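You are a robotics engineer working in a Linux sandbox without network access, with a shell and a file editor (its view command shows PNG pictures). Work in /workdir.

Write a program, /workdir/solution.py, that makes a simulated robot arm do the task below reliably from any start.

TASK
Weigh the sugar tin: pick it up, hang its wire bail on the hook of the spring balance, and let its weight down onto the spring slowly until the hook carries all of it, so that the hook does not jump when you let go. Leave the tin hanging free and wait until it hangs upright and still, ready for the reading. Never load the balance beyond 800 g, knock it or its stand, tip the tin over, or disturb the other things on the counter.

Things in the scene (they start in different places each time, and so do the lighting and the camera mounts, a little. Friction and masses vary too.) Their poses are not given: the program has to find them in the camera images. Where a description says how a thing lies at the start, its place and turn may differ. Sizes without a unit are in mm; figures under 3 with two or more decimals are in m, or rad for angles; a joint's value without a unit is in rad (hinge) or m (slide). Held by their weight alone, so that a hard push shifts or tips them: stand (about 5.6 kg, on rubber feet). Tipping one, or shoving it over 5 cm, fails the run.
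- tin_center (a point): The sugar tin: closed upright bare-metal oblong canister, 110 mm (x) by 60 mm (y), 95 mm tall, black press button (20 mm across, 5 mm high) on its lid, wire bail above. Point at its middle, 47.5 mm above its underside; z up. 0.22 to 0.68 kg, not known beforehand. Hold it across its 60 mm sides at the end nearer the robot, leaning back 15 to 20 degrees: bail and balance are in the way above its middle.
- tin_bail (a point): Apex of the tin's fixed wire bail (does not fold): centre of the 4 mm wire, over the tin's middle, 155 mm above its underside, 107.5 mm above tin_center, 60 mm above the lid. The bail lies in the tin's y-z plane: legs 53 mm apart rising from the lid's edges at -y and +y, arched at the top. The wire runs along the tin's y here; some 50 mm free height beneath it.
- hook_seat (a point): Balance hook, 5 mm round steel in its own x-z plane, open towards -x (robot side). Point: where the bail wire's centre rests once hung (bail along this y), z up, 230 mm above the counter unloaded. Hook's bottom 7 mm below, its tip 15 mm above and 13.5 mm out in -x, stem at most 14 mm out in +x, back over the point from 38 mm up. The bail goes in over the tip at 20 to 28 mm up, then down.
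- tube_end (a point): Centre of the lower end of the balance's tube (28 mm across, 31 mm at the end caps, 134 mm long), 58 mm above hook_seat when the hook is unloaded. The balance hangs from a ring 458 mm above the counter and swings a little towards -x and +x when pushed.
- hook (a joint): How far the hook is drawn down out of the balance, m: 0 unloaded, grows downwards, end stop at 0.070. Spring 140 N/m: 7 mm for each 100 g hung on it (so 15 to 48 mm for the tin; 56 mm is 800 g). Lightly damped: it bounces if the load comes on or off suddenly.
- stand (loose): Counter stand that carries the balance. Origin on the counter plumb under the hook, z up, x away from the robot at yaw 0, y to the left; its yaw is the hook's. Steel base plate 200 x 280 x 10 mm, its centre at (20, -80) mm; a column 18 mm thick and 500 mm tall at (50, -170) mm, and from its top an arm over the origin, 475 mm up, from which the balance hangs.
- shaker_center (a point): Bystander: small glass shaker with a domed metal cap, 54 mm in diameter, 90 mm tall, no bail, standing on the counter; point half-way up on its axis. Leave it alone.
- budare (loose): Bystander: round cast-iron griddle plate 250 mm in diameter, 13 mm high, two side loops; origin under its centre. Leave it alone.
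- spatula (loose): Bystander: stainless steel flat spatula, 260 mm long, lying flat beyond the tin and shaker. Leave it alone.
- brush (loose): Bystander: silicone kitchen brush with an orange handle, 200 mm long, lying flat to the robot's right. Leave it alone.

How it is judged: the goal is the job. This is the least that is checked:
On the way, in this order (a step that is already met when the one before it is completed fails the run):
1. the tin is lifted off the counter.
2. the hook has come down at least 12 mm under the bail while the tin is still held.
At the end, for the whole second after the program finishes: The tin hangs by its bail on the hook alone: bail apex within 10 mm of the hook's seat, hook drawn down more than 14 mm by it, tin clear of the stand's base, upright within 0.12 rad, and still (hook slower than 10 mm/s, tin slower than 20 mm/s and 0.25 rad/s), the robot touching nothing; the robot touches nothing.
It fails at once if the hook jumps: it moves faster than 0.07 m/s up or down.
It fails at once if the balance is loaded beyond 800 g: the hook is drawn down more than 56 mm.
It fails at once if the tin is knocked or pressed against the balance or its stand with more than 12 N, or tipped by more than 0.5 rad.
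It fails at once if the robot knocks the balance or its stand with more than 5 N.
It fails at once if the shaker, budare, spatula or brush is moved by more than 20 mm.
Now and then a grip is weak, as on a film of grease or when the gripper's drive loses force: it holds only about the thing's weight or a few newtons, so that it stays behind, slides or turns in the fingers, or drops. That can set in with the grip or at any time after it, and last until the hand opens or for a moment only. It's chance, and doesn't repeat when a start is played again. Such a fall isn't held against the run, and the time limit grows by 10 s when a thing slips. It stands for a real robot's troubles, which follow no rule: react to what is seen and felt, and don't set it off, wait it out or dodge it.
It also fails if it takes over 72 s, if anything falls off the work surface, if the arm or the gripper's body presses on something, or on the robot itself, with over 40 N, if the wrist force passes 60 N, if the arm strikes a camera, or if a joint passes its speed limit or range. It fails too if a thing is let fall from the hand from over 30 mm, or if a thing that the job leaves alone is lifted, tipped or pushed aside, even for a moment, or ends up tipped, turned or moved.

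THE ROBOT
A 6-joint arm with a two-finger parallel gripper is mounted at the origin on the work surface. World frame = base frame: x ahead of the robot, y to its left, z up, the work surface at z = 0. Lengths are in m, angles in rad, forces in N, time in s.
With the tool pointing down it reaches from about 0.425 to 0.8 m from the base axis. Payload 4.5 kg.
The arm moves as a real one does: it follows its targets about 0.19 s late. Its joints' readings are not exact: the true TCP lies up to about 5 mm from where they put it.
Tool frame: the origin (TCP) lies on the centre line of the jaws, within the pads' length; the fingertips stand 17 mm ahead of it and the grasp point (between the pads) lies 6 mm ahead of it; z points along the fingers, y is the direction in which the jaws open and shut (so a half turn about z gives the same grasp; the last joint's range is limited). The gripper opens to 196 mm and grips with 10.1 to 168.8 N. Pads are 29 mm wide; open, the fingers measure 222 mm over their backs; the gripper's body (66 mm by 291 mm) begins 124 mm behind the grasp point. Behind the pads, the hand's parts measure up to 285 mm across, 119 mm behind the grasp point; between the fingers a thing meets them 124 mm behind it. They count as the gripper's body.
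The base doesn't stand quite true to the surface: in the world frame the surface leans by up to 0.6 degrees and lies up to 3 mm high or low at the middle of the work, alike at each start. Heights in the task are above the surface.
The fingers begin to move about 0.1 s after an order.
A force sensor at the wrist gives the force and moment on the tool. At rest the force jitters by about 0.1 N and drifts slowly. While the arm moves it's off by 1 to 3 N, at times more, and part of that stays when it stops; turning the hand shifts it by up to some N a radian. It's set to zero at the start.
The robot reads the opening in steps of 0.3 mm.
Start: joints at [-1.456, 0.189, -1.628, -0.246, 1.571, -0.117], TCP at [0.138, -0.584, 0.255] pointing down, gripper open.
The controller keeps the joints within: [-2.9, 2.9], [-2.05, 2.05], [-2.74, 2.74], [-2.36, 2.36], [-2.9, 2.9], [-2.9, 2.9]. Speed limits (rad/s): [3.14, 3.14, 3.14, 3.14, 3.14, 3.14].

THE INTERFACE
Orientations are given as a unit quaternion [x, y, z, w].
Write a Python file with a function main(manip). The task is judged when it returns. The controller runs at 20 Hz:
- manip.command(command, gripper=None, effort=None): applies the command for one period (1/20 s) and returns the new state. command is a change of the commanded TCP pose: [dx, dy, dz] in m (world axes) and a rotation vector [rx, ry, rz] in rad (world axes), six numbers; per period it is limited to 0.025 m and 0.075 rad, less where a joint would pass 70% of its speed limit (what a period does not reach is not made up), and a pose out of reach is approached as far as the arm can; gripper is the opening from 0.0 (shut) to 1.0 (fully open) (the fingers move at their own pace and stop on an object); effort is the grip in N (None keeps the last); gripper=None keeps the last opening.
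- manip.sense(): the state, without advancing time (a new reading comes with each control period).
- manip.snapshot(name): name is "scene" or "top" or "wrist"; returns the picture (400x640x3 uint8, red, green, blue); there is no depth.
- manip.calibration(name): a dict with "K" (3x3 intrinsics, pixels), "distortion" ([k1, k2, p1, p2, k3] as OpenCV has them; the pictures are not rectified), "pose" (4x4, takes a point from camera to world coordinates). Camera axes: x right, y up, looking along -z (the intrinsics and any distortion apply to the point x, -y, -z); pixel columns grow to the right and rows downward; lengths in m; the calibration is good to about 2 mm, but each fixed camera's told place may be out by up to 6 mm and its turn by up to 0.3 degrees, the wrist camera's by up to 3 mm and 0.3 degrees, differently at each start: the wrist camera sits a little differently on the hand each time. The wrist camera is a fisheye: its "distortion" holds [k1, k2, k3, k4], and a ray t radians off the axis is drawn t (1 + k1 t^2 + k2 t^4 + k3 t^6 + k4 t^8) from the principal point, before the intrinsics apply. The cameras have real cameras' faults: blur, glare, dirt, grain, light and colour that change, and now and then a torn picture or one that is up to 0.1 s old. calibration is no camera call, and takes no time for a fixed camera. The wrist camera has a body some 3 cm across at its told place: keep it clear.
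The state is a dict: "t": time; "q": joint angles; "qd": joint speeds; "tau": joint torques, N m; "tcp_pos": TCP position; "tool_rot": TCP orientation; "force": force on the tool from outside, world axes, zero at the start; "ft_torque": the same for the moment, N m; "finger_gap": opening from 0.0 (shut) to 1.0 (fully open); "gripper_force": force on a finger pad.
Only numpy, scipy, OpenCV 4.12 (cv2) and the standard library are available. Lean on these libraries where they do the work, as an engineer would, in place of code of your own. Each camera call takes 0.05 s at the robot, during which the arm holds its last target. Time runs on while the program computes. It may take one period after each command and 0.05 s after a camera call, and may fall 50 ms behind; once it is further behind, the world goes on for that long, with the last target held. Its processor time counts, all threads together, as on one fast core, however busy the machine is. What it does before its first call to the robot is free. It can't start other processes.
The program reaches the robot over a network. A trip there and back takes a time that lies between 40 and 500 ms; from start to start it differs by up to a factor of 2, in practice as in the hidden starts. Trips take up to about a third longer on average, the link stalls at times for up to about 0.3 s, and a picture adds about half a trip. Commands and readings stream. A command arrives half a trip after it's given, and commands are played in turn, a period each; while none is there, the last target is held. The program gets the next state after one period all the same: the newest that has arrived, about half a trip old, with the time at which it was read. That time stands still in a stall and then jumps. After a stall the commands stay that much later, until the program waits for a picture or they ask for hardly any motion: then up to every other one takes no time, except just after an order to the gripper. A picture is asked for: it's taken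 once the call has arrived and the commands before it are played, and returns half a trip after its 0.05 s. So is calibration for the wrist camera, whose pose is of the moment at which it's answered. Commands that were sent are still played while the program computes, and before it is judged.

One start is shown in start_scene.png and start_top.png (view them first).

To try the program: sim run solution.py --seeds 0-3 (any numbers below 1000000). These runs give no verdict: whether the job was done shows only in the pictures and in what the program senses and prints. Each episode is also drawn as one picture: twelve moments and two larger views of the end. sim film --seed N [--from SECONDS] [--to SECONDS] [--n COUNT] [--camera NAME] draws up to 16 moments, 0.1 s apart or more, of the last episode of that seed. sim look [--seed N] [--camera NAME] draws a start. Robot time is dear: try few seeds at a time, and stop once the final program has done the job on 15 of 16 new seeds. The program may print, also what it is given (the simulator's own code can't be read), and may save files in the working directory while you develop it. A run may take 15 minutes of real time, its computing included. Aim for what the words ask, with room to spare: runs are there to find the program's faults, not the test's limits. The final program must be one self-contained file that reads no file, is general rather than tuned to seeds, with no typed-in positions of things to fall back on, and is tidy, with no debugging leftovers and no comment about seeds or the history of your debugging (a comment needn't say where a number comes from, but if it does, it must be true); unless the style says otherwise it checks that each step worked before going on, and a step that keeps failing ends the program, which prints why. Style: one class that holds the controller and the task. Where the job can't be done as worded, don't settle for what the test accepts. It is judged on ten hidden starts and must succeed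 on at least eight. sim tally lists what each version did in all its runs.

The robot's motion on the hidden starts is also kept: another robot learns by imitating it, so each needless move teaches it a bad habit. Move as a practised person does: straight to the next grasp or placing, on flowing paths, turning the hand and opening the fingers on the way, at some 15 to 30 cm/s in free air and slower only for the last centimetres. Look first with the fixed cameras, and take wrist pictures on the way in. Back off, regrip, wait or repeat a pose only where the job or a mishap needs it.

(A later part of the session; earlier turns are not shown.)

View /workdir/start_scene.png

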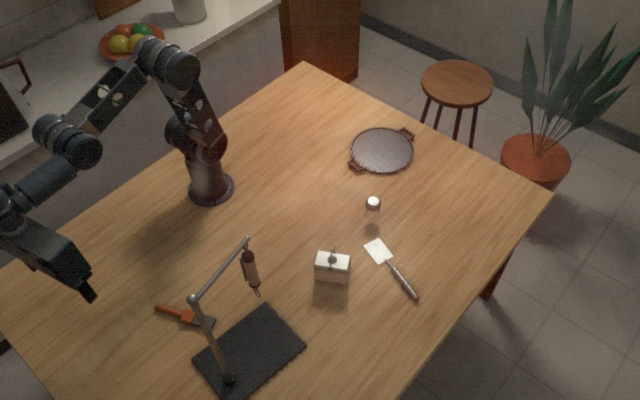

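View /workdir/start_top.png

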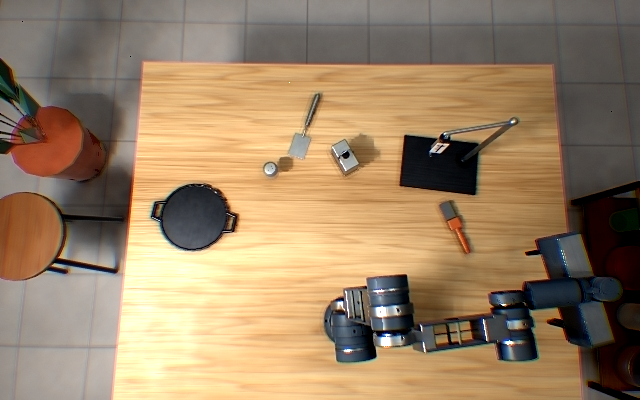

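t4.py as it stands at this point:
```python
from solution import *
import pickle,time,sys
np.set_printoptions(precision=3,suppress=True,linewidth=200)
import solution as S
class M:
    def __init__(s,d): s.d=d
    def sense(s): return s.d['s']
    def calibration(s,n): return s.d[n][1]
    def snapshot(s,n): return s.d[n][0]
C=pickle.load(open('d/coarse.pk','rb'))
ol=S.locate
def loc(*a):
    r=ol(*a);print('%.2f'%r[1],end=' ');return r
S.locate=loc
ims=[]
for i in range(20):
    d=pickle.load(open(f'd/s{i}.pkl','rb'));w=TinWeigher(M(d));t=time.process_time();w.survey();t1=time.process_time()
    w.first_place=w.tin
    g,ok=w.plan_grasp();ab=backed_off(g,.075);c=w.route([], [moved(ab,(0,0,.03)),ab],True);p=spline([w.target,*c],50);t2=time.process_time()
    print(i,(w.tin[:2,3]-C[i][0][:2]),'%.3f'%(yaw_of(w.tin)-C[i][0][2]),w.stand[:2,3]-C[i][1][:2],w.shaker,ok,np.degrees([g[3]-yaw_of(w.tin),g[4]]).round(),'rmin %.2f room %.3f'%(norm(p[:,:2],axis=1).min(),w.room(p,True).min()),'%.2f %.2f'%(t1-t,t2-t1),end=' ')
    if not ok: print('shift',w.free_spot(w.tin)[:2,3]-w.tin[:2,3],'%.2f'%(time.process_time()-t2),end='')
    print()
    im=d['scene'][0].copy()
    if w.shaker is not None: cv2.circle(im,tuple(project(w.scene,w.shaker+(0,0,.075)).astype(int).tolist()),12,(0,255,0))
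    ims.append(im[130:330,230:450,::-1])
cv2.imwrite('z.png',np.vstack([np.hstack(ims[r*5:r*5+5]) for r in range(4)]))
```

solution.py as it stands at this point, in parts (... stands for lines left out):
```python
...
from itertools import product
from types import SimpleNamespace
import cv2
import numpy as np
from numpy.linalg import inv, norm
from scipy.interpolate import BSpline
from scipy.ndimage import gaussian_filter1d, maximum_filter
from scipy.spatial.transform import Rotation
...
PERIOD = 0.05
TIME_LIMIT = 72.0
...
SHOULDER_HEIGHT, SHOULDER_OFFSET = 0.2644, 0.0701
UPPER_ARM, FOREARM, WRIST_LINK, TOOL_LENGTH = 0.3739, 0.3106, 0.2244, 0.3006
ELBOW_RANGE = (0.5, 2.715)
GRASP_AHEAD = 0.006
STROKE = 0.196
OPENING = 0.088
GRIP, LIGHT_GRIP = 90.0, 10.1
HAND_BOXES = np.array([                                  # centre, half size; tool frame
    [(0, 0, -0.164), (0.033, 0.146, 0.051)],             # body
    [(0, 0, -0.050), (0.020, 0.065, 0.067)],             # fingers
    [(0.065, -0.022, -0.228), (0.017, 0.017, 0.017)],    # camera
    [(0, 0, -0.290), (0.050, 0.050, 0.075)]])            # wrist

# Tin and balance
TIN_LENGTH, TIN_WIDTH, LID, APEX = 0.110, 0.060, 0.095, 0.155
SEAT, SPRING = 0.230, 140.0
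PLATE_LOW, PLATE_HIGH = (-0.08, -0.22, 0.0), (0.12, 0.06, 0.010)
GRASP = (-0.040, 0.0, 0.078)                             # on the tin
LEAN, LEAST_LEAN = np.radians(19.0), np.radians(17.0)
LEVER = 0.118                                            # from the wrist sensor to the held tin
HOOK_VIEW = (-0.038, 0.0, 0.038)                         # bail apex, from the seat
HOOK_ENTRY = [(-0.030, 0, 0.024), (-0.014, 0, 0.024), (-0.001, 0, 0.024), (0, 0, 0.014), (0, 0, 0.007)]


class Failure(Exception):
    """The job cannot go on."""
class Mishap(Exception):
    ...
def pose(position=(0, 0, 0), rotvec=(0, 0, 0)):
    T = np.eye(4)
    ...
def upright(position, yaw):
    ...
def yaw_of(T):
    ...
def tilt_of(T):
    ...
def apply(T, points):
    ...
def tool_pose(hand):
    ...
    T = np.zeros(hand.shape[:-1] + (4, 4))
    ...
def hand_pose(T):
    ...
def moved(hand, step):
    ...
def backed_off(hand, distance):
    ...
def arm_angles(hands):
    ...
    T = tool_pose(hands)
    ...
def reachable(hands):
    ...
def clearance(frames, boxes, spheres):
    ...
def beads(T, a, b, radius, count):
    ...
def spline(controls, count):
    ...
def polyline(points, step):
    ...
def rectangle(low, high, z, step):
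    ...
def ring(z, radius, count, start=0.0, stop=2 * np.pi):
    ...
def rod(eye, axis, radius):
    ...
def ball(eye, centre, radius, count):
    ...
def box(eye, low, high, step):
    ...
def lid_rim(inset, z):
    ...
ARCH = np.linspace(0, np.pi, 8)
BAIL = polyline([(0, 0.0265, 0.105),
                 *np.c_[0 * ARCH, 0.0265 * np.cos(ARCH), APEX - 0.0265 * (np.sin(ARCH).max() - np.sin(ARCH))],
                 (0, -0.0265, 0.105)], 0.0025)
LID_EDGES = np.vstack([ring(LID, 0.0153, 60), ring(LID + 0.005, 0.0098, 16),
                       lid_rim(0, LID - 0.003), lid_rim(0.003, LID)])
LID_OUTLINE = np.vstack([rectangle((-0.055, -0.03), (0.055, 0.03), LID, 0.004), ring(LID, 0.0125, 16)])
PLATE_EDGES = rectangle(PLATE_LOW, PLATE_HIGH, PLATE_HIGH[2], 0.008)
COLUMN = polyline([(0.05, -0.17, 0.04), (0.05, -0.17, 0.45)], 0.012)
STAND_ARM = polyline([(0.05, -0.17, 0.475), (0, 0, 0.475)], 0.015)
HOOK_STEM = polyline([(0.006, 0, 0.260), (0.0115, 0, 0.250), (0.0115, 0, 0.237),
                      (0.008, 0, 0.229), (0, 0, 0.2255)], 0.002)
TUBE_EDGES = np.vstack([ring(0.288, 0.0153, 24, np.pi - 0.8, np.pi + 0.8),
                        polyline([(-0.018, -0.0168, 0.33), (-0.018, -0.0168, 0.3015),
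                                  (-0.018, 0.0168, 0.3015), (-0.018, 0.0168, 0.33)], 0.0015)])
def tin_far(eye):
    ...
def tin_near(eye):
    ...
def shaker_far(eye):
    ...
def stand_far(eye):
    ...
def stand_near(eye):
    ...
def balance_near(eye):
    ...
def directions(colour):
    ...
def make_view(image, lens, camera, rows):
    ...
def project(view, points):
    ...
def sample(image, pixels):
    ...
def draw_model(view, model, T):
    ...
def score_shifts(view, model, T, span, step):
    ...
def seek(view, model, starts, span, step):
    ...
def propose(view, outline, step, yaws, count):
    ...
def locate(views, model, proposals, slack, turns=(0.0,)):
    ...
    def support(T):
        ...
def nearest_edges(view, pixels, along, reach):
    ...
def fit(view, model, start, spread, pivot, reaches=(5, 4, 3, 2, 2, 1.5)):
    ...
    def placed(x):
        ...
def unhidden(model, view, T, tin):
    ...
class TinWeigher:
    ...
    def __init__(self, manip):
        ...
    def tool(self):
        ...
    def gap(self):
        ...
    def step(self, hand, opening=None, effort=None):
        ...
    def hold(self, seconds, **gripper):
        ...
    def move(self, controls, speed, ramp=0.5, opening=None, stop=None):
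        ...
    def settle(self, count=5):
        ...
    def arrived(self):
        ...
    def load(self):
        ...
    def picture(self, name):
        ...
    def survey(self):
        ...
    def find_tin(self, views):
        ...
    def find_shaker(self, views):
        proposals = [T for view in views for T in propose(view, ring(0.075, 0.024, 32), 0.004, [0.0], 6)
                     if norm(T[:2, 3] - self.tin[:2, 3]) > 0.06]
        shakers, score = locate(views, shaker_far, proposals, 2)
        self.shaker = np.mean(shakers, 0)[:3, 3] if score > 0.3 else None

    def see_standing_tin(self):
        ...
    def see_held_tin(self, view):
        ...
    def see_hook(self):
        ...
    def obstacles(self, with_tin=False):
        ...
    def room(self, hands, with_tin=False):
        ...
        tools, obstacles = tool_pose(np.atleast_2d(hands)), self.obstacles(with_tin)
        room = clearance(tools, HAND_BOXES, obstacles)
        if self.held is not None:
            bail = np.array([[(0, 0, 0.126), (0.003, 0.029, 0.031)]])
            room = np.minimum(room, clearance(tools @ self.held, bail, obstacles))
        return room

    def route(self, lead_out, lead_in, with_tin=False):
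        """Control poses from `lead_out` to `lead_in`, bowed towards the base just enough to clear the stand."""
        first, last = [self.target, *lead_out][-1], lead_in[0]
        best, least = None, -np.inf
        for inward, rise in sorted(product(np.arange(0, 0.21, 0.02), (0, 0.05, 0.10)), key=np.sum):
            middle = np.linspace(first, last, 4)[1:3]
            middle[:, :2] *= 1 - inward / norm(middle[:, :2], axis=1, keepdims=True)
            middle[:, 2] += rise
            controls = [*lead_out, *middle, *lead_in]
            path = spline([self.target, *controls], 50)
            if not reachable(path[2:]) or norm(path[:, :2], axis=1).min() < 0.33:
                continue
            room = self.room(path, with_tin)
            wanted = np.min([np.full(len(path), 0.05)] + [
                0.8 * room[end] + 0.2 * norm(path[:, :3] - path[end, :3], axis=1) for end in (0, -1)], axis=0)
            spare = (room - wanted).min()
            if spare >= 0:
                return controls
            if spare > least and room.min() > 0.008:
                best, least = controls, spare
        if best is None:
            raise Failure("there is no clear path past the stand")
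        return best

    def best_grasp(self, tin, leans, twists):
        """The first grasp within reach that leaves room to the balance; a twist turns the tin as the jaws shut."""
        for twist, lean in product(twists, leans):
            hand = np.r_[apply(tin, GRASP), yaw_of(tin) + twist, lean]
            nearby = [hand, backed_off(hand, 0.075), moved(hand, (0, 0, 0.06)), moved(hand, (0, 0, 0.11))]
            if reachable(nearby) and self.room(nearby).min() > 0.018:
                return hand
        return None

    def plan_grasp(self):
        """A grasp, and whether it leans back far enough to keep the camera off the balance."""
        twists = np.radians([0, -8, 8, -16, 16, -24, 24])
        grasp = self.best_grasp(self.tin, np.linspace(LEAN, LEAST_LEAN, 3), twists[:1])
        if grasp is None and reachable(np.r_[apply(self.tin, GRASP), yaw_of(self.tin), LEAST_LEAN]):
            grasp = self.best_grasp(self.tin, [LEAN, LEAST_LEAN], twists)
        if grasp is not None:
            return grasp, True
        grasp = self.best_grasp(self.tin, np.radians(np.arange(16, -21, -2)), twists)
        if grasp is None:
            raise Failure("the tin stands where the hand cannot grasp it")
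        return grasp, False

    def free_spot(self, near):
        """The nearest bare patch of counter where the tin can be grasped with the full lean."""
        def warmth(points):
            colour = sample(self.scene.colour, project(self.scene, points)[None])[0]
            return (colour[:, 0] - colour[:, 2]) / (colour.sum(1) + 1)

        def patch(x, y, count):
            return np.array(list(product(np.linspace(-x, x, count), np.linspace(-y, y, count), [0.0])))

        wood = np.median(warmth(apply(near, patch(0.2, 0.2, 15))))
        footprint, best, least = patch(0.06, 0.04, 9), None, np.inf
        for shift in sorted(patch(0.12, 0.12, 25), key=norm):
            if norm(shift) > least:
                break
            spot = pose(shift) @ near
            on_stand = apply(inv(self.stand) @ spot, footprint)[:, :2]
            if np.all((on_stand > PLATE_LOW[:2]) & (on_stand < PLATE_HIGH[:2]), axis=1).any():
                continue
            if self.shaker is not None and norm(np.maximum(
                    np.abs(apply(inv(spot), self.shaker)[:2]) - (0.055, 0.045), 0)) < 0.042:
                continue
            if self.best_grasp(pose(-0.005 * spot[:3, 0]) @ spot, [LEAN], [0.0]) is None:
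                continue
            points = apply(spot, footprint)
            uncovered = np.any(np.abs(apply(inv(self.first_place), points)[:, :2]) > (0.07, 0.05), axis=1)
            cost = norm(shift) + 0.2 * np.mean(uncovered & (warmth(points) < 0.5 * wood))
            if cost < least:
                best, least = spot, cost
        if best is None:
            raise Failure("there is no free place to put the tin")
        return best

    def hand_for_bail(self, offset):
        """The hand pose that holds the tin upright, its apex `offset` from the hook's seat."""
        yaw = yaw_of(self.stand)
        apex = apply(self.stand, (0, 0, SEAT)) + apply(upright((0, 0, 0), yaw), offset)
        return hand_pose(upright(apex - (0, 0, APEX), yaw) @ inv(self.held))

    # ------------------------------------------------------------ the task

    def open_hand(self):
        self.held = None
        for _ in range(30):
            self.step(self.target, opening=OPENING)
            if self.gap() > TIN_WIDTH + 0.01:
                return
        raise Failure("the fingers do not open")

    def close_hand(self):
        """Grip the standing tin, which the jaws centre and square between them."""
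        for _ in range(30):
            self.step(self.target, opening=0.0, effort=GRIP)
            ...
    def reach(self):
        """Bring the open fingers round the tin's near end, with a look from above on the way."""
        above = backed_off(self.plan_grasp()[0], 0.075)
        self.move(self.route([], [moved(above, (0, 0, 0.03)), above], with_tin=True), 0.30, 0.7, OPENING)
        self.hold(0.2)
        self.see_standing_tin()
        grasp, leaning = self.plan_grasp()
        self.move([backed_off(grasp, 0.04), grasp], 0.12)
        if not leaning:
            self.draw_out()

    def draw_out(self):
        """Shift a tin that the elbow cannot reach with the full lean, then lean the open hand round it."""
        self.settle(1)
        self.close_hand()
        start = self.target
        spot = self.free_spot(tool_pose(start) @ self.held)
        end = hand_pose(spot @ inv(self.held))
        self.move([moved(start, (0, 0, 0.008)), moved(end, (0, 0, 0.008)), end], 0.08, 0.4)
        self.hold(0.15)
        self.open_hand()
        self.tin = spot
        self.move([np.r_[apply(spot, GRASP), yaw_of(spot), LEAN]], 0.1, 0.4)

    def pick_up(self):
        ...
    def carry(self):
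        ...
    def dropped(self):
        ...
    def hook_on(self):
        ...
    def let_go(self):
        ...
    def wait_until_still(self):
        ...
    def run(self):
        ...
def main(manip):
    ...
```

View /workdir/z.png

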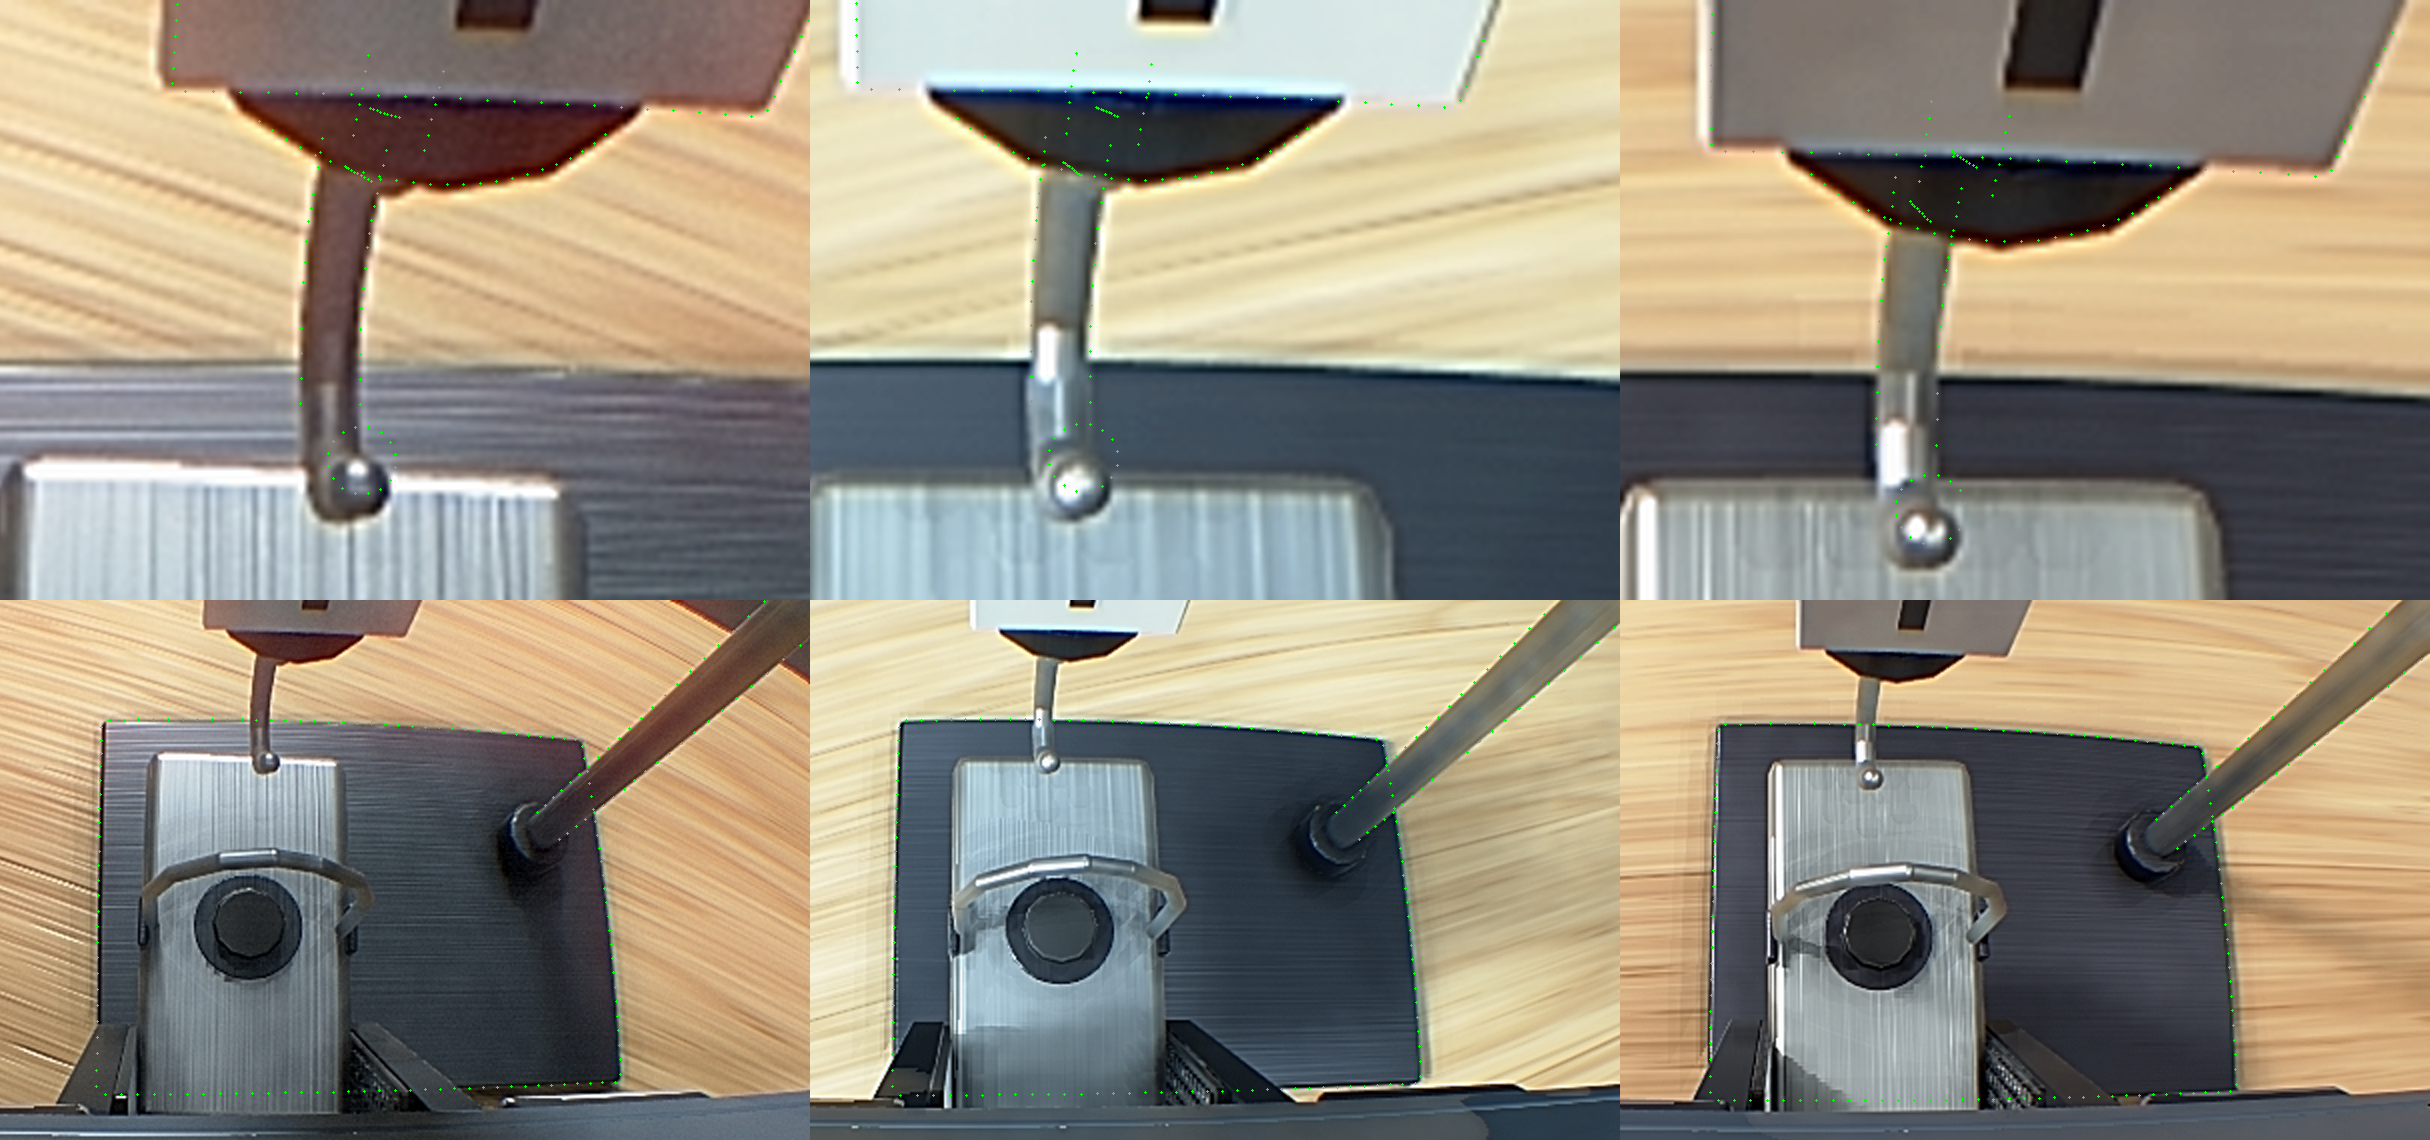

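```bash
cd /workdir; python3 - <<'E'
s=open('solution.py').read()
s=s.replace('''        for inward, rise in sorted(product(np.arange(0, 0.21, 0.02), (0, 0.05, 0.10)), key=np.sum):
            middle = np.linspace(first, last, 4)[1:3]
            middle[:, :2] *= 1 - inward / norm(middle[:, :2], axis=1, keepdims=True)
''','''        for inward, rise in sorted(product(np.arange(-0.06, 0.21, 0.02), (0, 0.04, 0.08, 0.12)), key=norm):
            middle = np.linspace(first, last, 4)[1:3]
            radius = norm(middle[:, :2], axis=1, keepdims=True)
            middle[:, :2] *= (np.maximum(radius, 0.42) - inward) / radius
''').replace("bowed towards the base just enough to clear the stand","bowed just enough to clear the base and the stand")
open('solution.py','w').write(s)
E
OMP_NUM_THREADS=1 python3 t4.py
```

View /workdir/z.png

```text
0.69 0.52 0.74 0 [ 0. -0.] -0.009 [ 0.001 -0.   ] [0.548 0.07  0.   ] True [ 0. 19.] rmin 0.39 room 0.024 0.57 0.00 
0.71 0.55 0.61 1 [ 0.001 -0.   ] -0.000 [-0.001  0.001] [0.513 0.079 0.   ] True [ 0. 19.] rmin 0.39 room 0.024 0.55 0.00 
0.74 0.54 0.61 2 [0.    0.001] 0.009 [-0. -0.] [0.495 0.034 0.   ] True [ 0. 19.] rmin 0.35 room 0.024 0.60 0.01 
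0.72 0.51 0.57 3 [-0.001  0.002] 0.009 [-0.001 -0.001] [0.496 0.028 0.   ] True [ 0. 19.] rmin 0.37 room 0.024 0.59 0.00 
0.68 0.59 0.69 4 [ 0.001 -0.   ] 0.009 [-0.003 -0.   ] [0.542 0.008 0.   ] True [ 0. 19.] rmin 0.38 room 0.024 0.57 0.00 
0.71 0.55 0.75 5 [ 0.001 -0.   ] 0.026 [-0.001 -0.001] [0.462 0.297 0.   ] True [ 0. 19.] rmin 0.42 room 0.024 0.57 0.00 
0.69 0.59 0.74 6 [ 0. -0.] 0.009 [ 0.001 -0.001] [0.508 0.26  0.   ] True [ 0. 19.] rmin 0.41 room 0.024 0.58 0.00 
0.73 0.64 0.67 7 [-0.002  0.001] -0.070 [ 0.001 -0.   ] [0.505 0.067 0.   ] True [ 0. 19.] rmin 0.39 room 0.024 0.60 0.00 
0.74 0.56 0.71 8 [0.    0.001] 0.009 [ 0.002 -0.001] [0.471 0.244 0.   ] False [ 0. 14.] rmin 0.41 room 0.018 0.59 0.00 shift [0.03 0.  ] 0.01
0.73 0.52 0.62 9 [ 0.    -0.001] -0.070 [-0.     0.001] [0.446 0.272 0.   ] True [ 0. 19.] rmin 0.41 room 0.024 0.59 0.00 
0.72 0.65 0.73 10 [0.    0.001] -0.009 [-0.002 -0.   ] [0.489 0.032 0.   ] True [ 0. 19.] rmin 0.37 room 0.024 0.62 0.00 
0.68 0.49 0.32 11 [0.    0.001] -0.009 [ 0.001 -0.   ] [ 0.541 -0.366  0.   ] False [ 0. 12.] rmin 0.40 room 0.016 0.62 0.01 shift [0.03 0.  ] 0.01
0.70 0.48 0.70 12 [ 0.    -0.001] -0.009 [-0.001  0.001] [0.53 0.07 0.  ] True [ 0. 19.] rmin 0.34 room 0.024 0.60 0.01 
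0.72 0.59 0.75 13 [0.    0.001] -0.000 [-0.003 -0.   ] [0.475 0.262 0.   ] True [ 0. 19.] rmin 0.41 room 0.024 0.63 0.00 
0.71 0.61 0.70 14 [ 0. -0.] -0.000 [ 0. -0.] [0.527 0.236 0.   ] True [ 0. 19.] rmin 0.43 room 0.024 0.61 0.00 
0.69 0.60 0.75 15 [ 0. -0.] -0.000 [-0.003  0.001] [0.497 0.243 0.   ] False [ 0. 12.] rmin 0.40 room 0.016 0.63 0.00 shift [0.05 0.  ] 0.02
0.64 0.67 0.46 16 [0.001 0.002] -0.009 [-0.001 -0.   ] [0.545 0.015 0.   ] False [ 0. 14.] rmin 0.37 room 0.018 0.65 0.00 shift [0.02 0.02] 0.01
0.71 0.58 0.72 17 [-0.003  0.002] 0.061 [ 0. -0.] [0.528 0.267 0.   ] False [ 0. 12.] rmin 0.40 room 0.016 0.64 0.00 shift [ 0.05 -0.01] 0.02
0.68 0.52 0.62 
Traceback (most recent call last):
  File "/workdir/t4.py", line 19, in <module>
    g,ok=w.plan_grasp();ab=backed_off(g,.075);c=w.route([], [moved(ab,(0,0,.03)),ab],True);p=spline([w.target,*c],50);t2=time.process_time()
                                                ~~~~~~~^^^^^^^^^^^^^^^^^^^^^^^^^^^^^^^^^^^
  File "/workdir/solution.py", line 583, in route
    raise Failure("there is no clear path past the stand")
solution.Failure: there is no clear path past the stand
```

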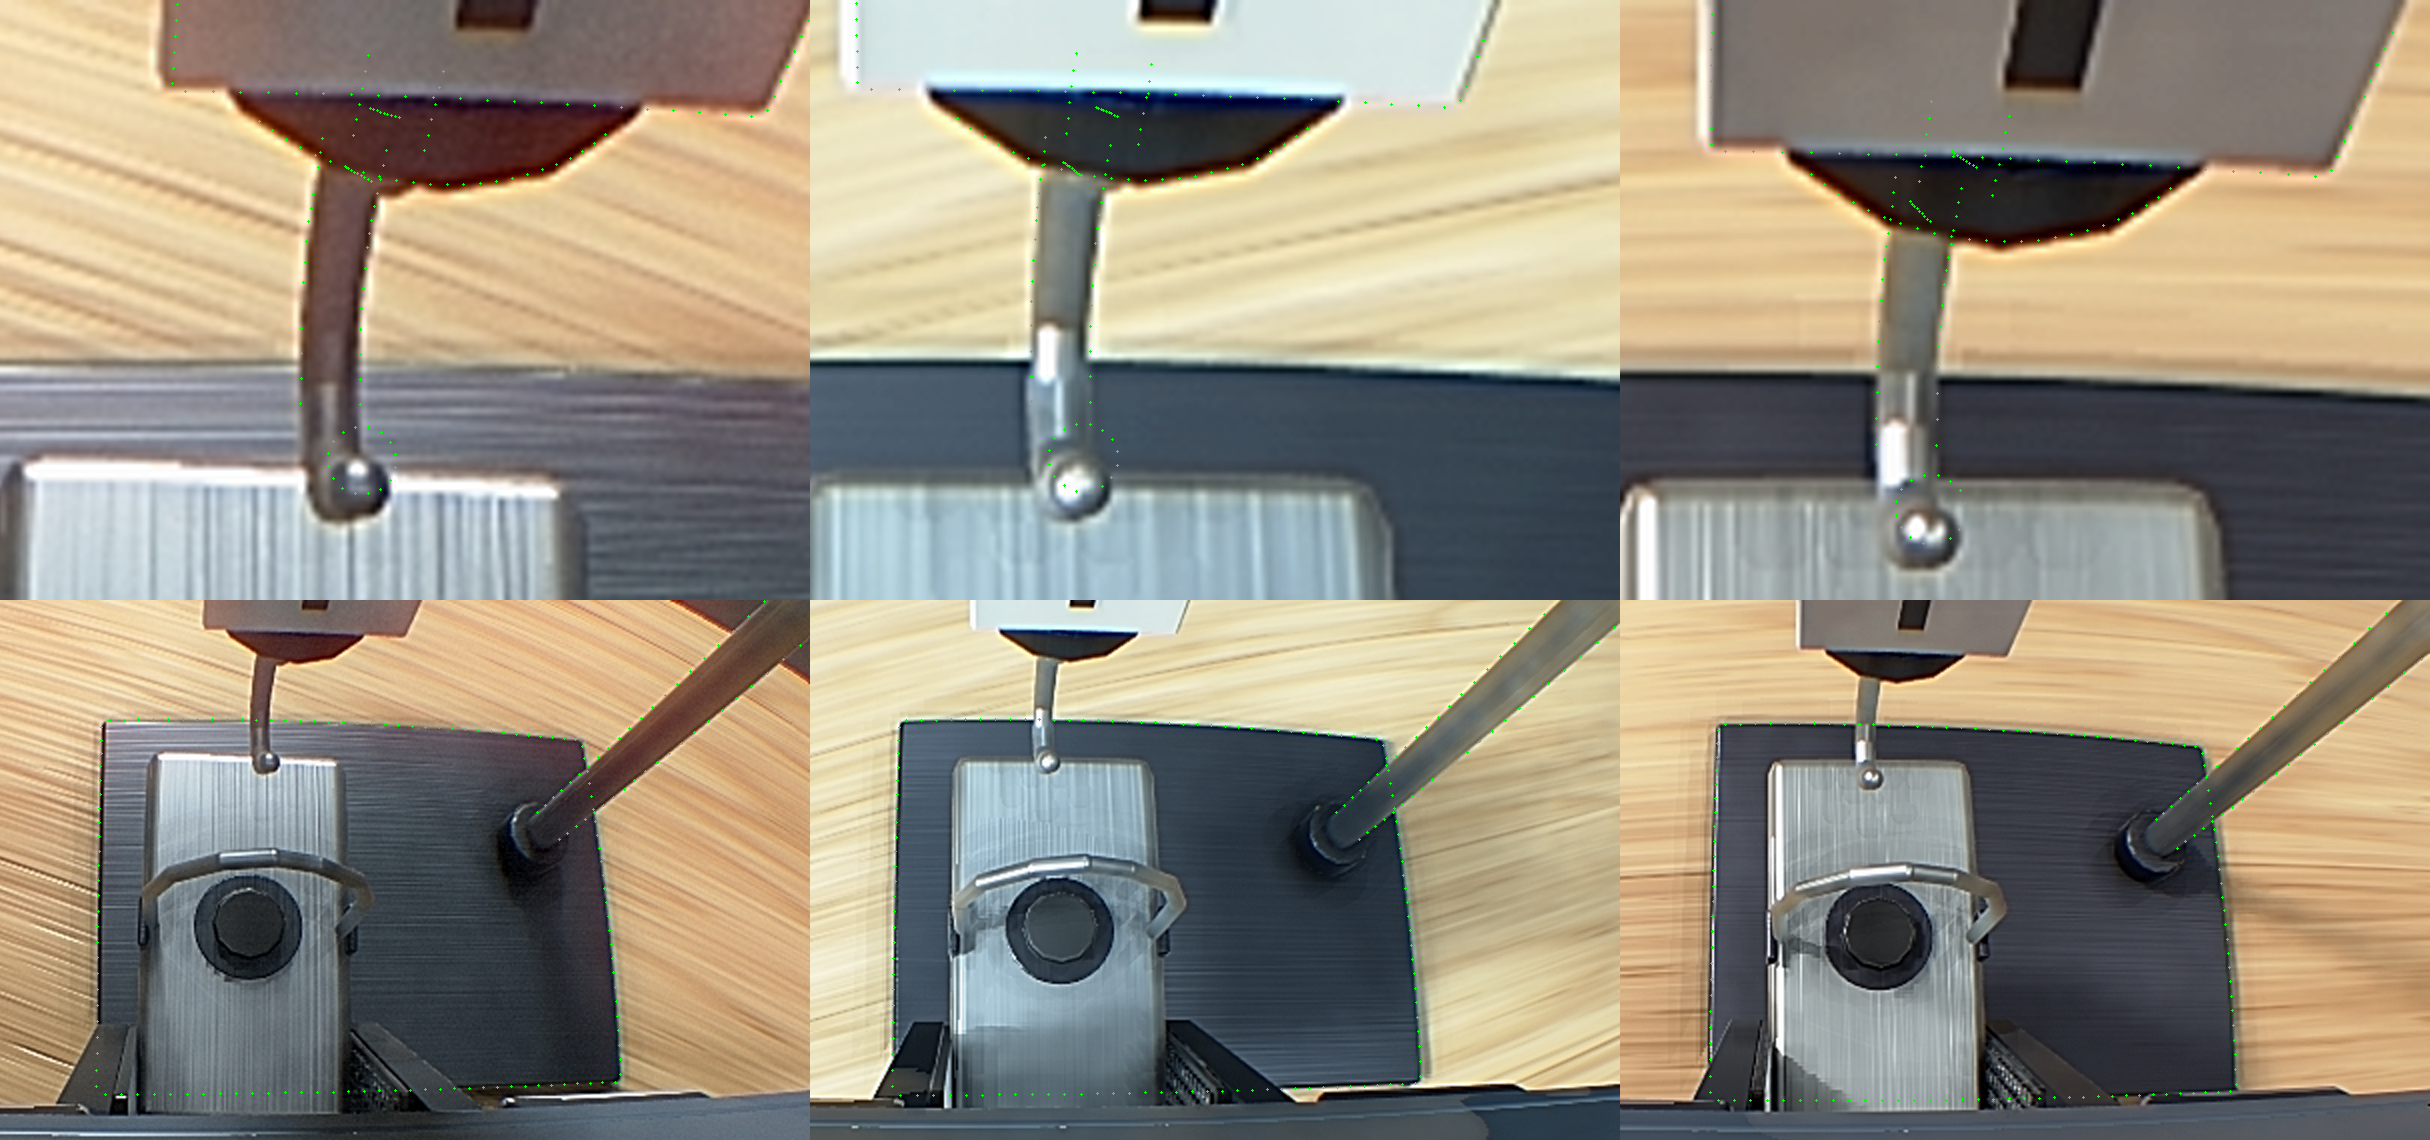

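```bash
cd /workdir; sed -i 's/if score > 0.3 else None/if score > 0.4 else None/' solution.py; cat > t5.py <<'E'
exec(open('t4.py').read().split('ims=[]')[0])
d=pickle.load(open(f'd/s18.pkl','rb'));w=TinWeigher(M(d));w.survey()
g,ok=w.plan_grasp();print(g,ok,yaw_of(w.tin),w.tin[:3,3],w.stand[:3,3]);ab=backed_off(g,.075)
print(w.room([g,ab,moved(ab,(0,0,.03))]),w.room([g,ab,moved(ab,(0,0,.03))],True))
for tw in np.radians([0,-8,-16,-24,-32]):
  print(np.array([w.room([h:=np.r_[apply(w.tin,GRASP),yaw_of(w.tin)+tw,np.radians(l)],backed_off(h,.075),moved(h,(0,0,.06))]).min() for l in (-20,-10,0,10,19,25,30)]))
E
python3 t5.py
```

```text
0.68 0.52 0.62 [ 0.535  0.025  0.078  0.236 -0.314] False 0.23561944901923446 [0.574 0.034 0.   ] [ 0.528 -0.11   0.   ]
[0.037 0.049 0.042] [-0.037 -0.018  0.005]
[ 0.032  0.009 -0.02  -0.025 -0.025 -0.022 -0.016]
[ 0.014 -0.009 -0.025 -0.025 -0.023 -0.014 -0.003]
[-0.005 -0.025 -0.025 -0.025 -0.009  0.004  0.014]
[-0.017 -0.025 -0.025 -0.012  0.009  0.022  0.033]
[-0.025 -0.025 -0.022  0.006  0.028  0.041  0.051]
```

```bash
cd /workdir; python3 - <<'E'
s=open('solution.py').read()
a=s.index("    def route(self");b=s.index("    def hand_for_bail")
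s=s[:a]+'''    def route(self, lead_out, lead_in, with_tin=False):
        """Control poses from `lead_out` to `lead_in`, bowed just enough to clear the base and the stand."""
        straight = np.linspace([self.target, *lead_out][-1], lead_in[0], 4)[1:3]
        radius = norm(straight[:, :2], axis=1, keepdims=True)
        outward = straight[:, :2] / radius
        straight[:, :2] = outward * np.maximum(radius, 0.42)
        bows = [np.c_[out * outward, np.tile((rise, 0, 0), (2, 1))] for out, rise in
                sorted(product(np.arange(-0.12, 0.07, 0.02), (0, 0.04, 0.08)), key=norm)]
        detours = np.random.default_rng(0).normal(0, 1, (400, 2, 5))
        bows += [detour * (0.06, 0.08, 0.04, 0.3, 0) for detour in sorted(detours, key=norm)]
        best, most = None, -np.inf
        for bow in bows:
            controls = [*lead_out, *(straight + bow), *lead_in]
            path = spline([self.target, *controls], 50)
            if not reachable(path[2:]) or norm(path[:, :2], axis=1).min() < 0.35 or path[:, 2].min() < min(
                    path[0, 2], path[-1, 2]) - 0.002 or min(controls[len(lead_out)][2], controls[len(lead_out) + 1][2]) < (
                    straight[:, 2].min() - 1e-6):
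                continue
            room = self.room(path, with_tin)
            wanted = np.minimum(0.045, np.min(
                [0.8 * room[end] + 0.15 * norm(path[:, :3] - path[end, :3], axis=1) for end in (0, -1)], axis=0))
            spare = (room - wanted).min()
            if spare >= 0:
                return controls
            if spare > most and room.min() > 0.008:
                best, most = controls, spare
        if best is None:
            raise Failure("there is no clear path past the stand")
        return best

    def is_vacant(self, spot):
        """Whether a tin at `spot` keeps clear of the stand's plate and the shaker."""
        outline = apply(inv(self.stand) @ spot, rectangle((-0.062, -0.04), (0.062, 0.04), 0, 0.015)[:, :3])[:, :2]
        if np.all((outline > PLATE_LOW[:2]) & (outline < PLATE_HIGH[:2]), axis=1).any():
            return False
        return self.shaker is None or norm(np.maximum(
            np.abs(apply(inv(spot), self.shaker)[:2]) - (0.055, 0.045), 0)) > 0.04

    def first_grasp(self, tin, options):
        """The first (twist, lean), in degrees, that is within reach and leaves room to the balance.

        A twisted hand turns the tin on the counter as the jaws shut.
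        """
        for twist, lean in np.radians(options):
            hand = np.r_[apply(tin, GRASP), yaw_of(tin) + twist, lean]
            nearby = [hand, backed_off(hand, LOOK_BACK), moved(hand, (0, 0, 0.06)), moved(hand, (0, 0, 0.11))]
            if reachable(nearby) and self.room(nearby).min() > 0.018 and (
                    twist == 0 or self.is_vacant(upright(hand[:3], hand[3]) @ pose(-np.array(GRASP)))):
                return hand
        return None

    def plan_grasp(self):
        """A grasp, and whether it has the lean that hanging the tin needs."""
        options = [(0, lean) for lean in LEANS]
        if reachable(np.r_[apply(self.tin, GRASP), yaw_of(self.tin), np.radians(min(LEANS))]):
            options += [(twist, max(LEANS)) for twist in TWISTS[1:5]]
        grasp = self.first_grasp(self.tin, options)
        if grasp is not None:
            return grasp, True
        options = sorted(product(TWISTS, range(-6, 37, 2)), key=lambda o: 2 * abs(o[0]) + abs(o[1] - LEANS[0]))
        grasp = self.first_grasp(self.tin, options)
        if grasp is None:
            raise Failure("the tin stands where the hand cannot grasp it")
        return grasp, False

    def free_spot(self, near):
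        """The nearest bare patch of counter where the tin can be grasped with the full lean."""
        def warmth(points):
            colour = sample(self.scene.colour, project(self.scene, points)[None])[0]
            return (colour[:, 0] - colour[:, 2]) / (colour.sum(1) + 1)

        def patch(x, y, count):
            return np.array(list(product(np.linspace(-x, x, count), np.linspace(-y, y, count), [0.0])))

        wood = np.median(warmth(apply(near, patch(0.2, 0.2, 15))))
        footprint, best, least = patch(0.06, 0.04, 9), None, np.inf
        for shift in sorted(patch(0.12, 0.12, 25), key=norm):
            if norm(shift) > least:
                break
            spot = pose(shift) @ near
            if not self.is_vacant(spot) or any(self.first_grasp(spot @ pose(error), [(0, LEANS[0])]) is None
                                               for error in ((-0.004, -0.004, 0), (0.004, -0.004, 0))):
                continue
            points = apply(spot, footprint)
            uncovered = np.any(np.abs(apply(inv(self.first_place), points)[:, :2]) > (0.07, 0.05), axis=1)
            cost = norm(shift) + 0.2 * np.mean(uncovered & (warmth(points) < 0.5 * wood))
            if cost < least:
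                best, least = spot, cost
        if best is None:
            raise Failure("there is no free place to put the tin")
        return best

'''+s[b:]
s=s.replace("LEAN, LEAST_LEAN = np.radians(19.0), np.radians(17.0)\n","LEANS = (19, 18, 17, 20)                                 # degrees, best first\nTWISTS = (0, -8, 8, -16, 16, -24, 24, -30, 30)\nLOOK_BACK = 0.075                                        # the wrist picture before the grasp\n")
s=s.replace("[0], 0.075)","[0], LOOK_BACK)").replace("yaw_of(spot), LEAN]","yaw_of(spot), np.radians(LEANS[0])]")
s=s.replace("[moved(above, (0, 0, 0.03)), above]","[backed_off(above, 0.035), above]")
s=s.replace('''        detours = np.random.default_rng(0).normal(0, 1, (400, 2, 5))
''','''        detours = np.random.default_rng(0).normal(0, 1, (400, 2, 5))
        detours[..., 2] = np.abs(detours[..., 2])
''').replace('''.min() < 0.35 or path[:, 2].min() < min(
                    path[0, 2], path[-1, 2]) - 0.002 or min(controls[len(lead_out)][2], controls[len(lead_out) + 1][2]) < (
                    straight[:, 2].min() - 1e-6):''','''.min() < 0.35:''')
open('solution.py','w').write(s)
E
cat > t6.py <<'E'
exec(open('t4.py').read().split('ims=[]')[0])
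d=pickle.load(open(f'd/s13.pkl','rb'));w=TinWeigher(M(d));w.survey();t0=w.target.copy();w.shaker=None
rng=np.random.default_rng(1);from collections import Counter;cnt=Counter();worst=0
w.hold=lambda *a,**k:None
for n in range(600):
    w.stand=upright((rng.uniform(.5,.7),rng.uniform(-.31,-.05),0),rng.uniform(-.45,.45))
    r,a=rng.uniform(.46,.69),rng.uniform(-.17,.72);w.tin=w.first_place=upright((r*np.cos(a),r*np.sin(a),0),rng.uniform(-.6,.65))
    if not w.is_vacant(w.tin) or norm(w.tin[:2,3]-w.stand[:2,3])<.14: continue
    w.held=None;w.target=t0;t=time.process_time();st='grasp'
    try:
        g,ok=w.plan_grasp();ab=backed_off(g,.075);st='route';c=w.route([],[backed_off(ab,.035),ab],True);r1=w.room(spline([t0,*c],100)).min()
        tw=round(np.degrees(g[3]-yaw_of(w.tin)));w.tin=upright(g[:3],g[3])@pose(-np.array(GRASP))
        if not ok: st='spot';w.tin=w.free_spot(w.tin);g=np.r_[apply(w.tin,GRASP),yaw_of(w.tin),np.radians(19)]
        w.held=inv(tool_pose(g))@w.tin;w.target=moved(g,(0,0,.012));st='carry'
        def mv(c,*a,**k):
            global r2;r2=w.room(spline([w.target,*c],100)).min();return True
        w.move=mv;w.carry();st='hook'
        assert reachable([w.hand_for_bail((0,0,-.05)),w.hand_for_bail(HOOK_VIEW)])
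        cnt[(ok,tw)]+=1
        if min(r1,r2)<.014: print('tight',r1,r2)
    except (Failure,AssertionError) as e:
        cnt[st]+=1;print(st,apply(inv(w.first_place),w.stand[:3,3]),w.first_place[:2,3],'%.2f'%yaw_of(w.first_place),w.stand[:2,3],'%.2f'%yaw_of(w.stand))
    worst=max(worst,time.process_time()-t)
print(cnt,worst)
E
export OMP_NUM_THREADS=1; python3 t4.py | cut -c1-200 | tail -4; python3 t6.py
```

```text
0.69 0.60 0.75 15 [ 0. -0.] -0.000 [-0.003  0.001] [0.497 0.243 0.   ] False [ 0. 12.] rmin 0.40 room 0.016 0.58 0.00 shift [0.05 0.  ] 0.02
0.64 0.67 0.46 16 [0.001 0.002] -0.009 [-0.001 -0.   ] [0.545 0.015 0.   ] False [ 0. 14.] rmin 0.37 room 0.018 0.58 0.00 shift [0.02 0.02] 0.01
0.71 0.58 0.72 17 [-0.003  0.002] 0.061 [ 0. -0.] [0.528 0.267 0.   ] False [ 0. 12.] rmin 0.40 room 0.016 0.59 0.00 shift [ 0.05 -0.01] 0.02
0.68 0.52 0.62 
0.72 0.59 0.75 tight 0.009361193529747777 0.019000000000000017
route [-0.119 -0.142  0.   ] [ 0.557 -0.034] 0.61 [ 0.541 -0.218] 0.04
route [-0.144 -0.179  0.   ] [0.68  0.002] -0.20 [ 0.502 -0.144] -0.24
route [-0.093 -0.173  0.   ] [0.682 0.067] -0.27 [ 0.547 -0.075] -0.20
route [-0.077 -0.168  0.   ] [ 0.66  -0.093] -0.21 [ 0.55  -0.242] -0.44
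tight 0.009668210359264968 0.01899999999999997
tight 0.01347596987247255 0.01899999999999994
route [-0.115 -0.147  0.   ] [ 0.674 -0.087] -0.34 [ 0.517 -0.188] -0.42
route [-0.097 -0.131  0.   ] [0.528 0.049] 0.62 [ 0.524 -0.114] -0.16
route [-0.1   -0.131  0.   ] [0.528 0.042] 0.57 [ 0.515 -0.122] -0.35
route [-0.115 -0.106  0.   ] [ 0.661 -0.031] 0.52 [ 0.614 -0.18 ] 0.12
route [-0.14  -0.147  0.   ] [0.575 0.118] 0.43 [ 0.51  -0.073] -0.36
route [-0.094 -0.162  0.   ] [0.637 0.077] 0.22 [ 0.581 -0.102] 0.00
Counter({(True, 0): 444, (False, 0): 81, 'route': 10, (True, -16): 5, (False, -16): 3, (True, -8): 3, (False, -8): 1}) 0.6145465099999985
Traceback (most recent call last):
  File "/workdir/t4.py", line 19, in <module>
    g,ok=w.plan_grasp();ab=backed_off(g,.075);c=w.route([], [moved(ab,(0,0,.03)),ab],True);p=spline([w.target,*c],50);t2=time.process_time()
                                                ~~~~~~~^^^^^^^^^^^^^^^^^^^^^^^^^^^^^^^^^^^
  File "/workdir/solution.py", line 589, in route
    raise Failure("there is no clear path past the stand")
solution.Failure: there is no clear path past the stand
```

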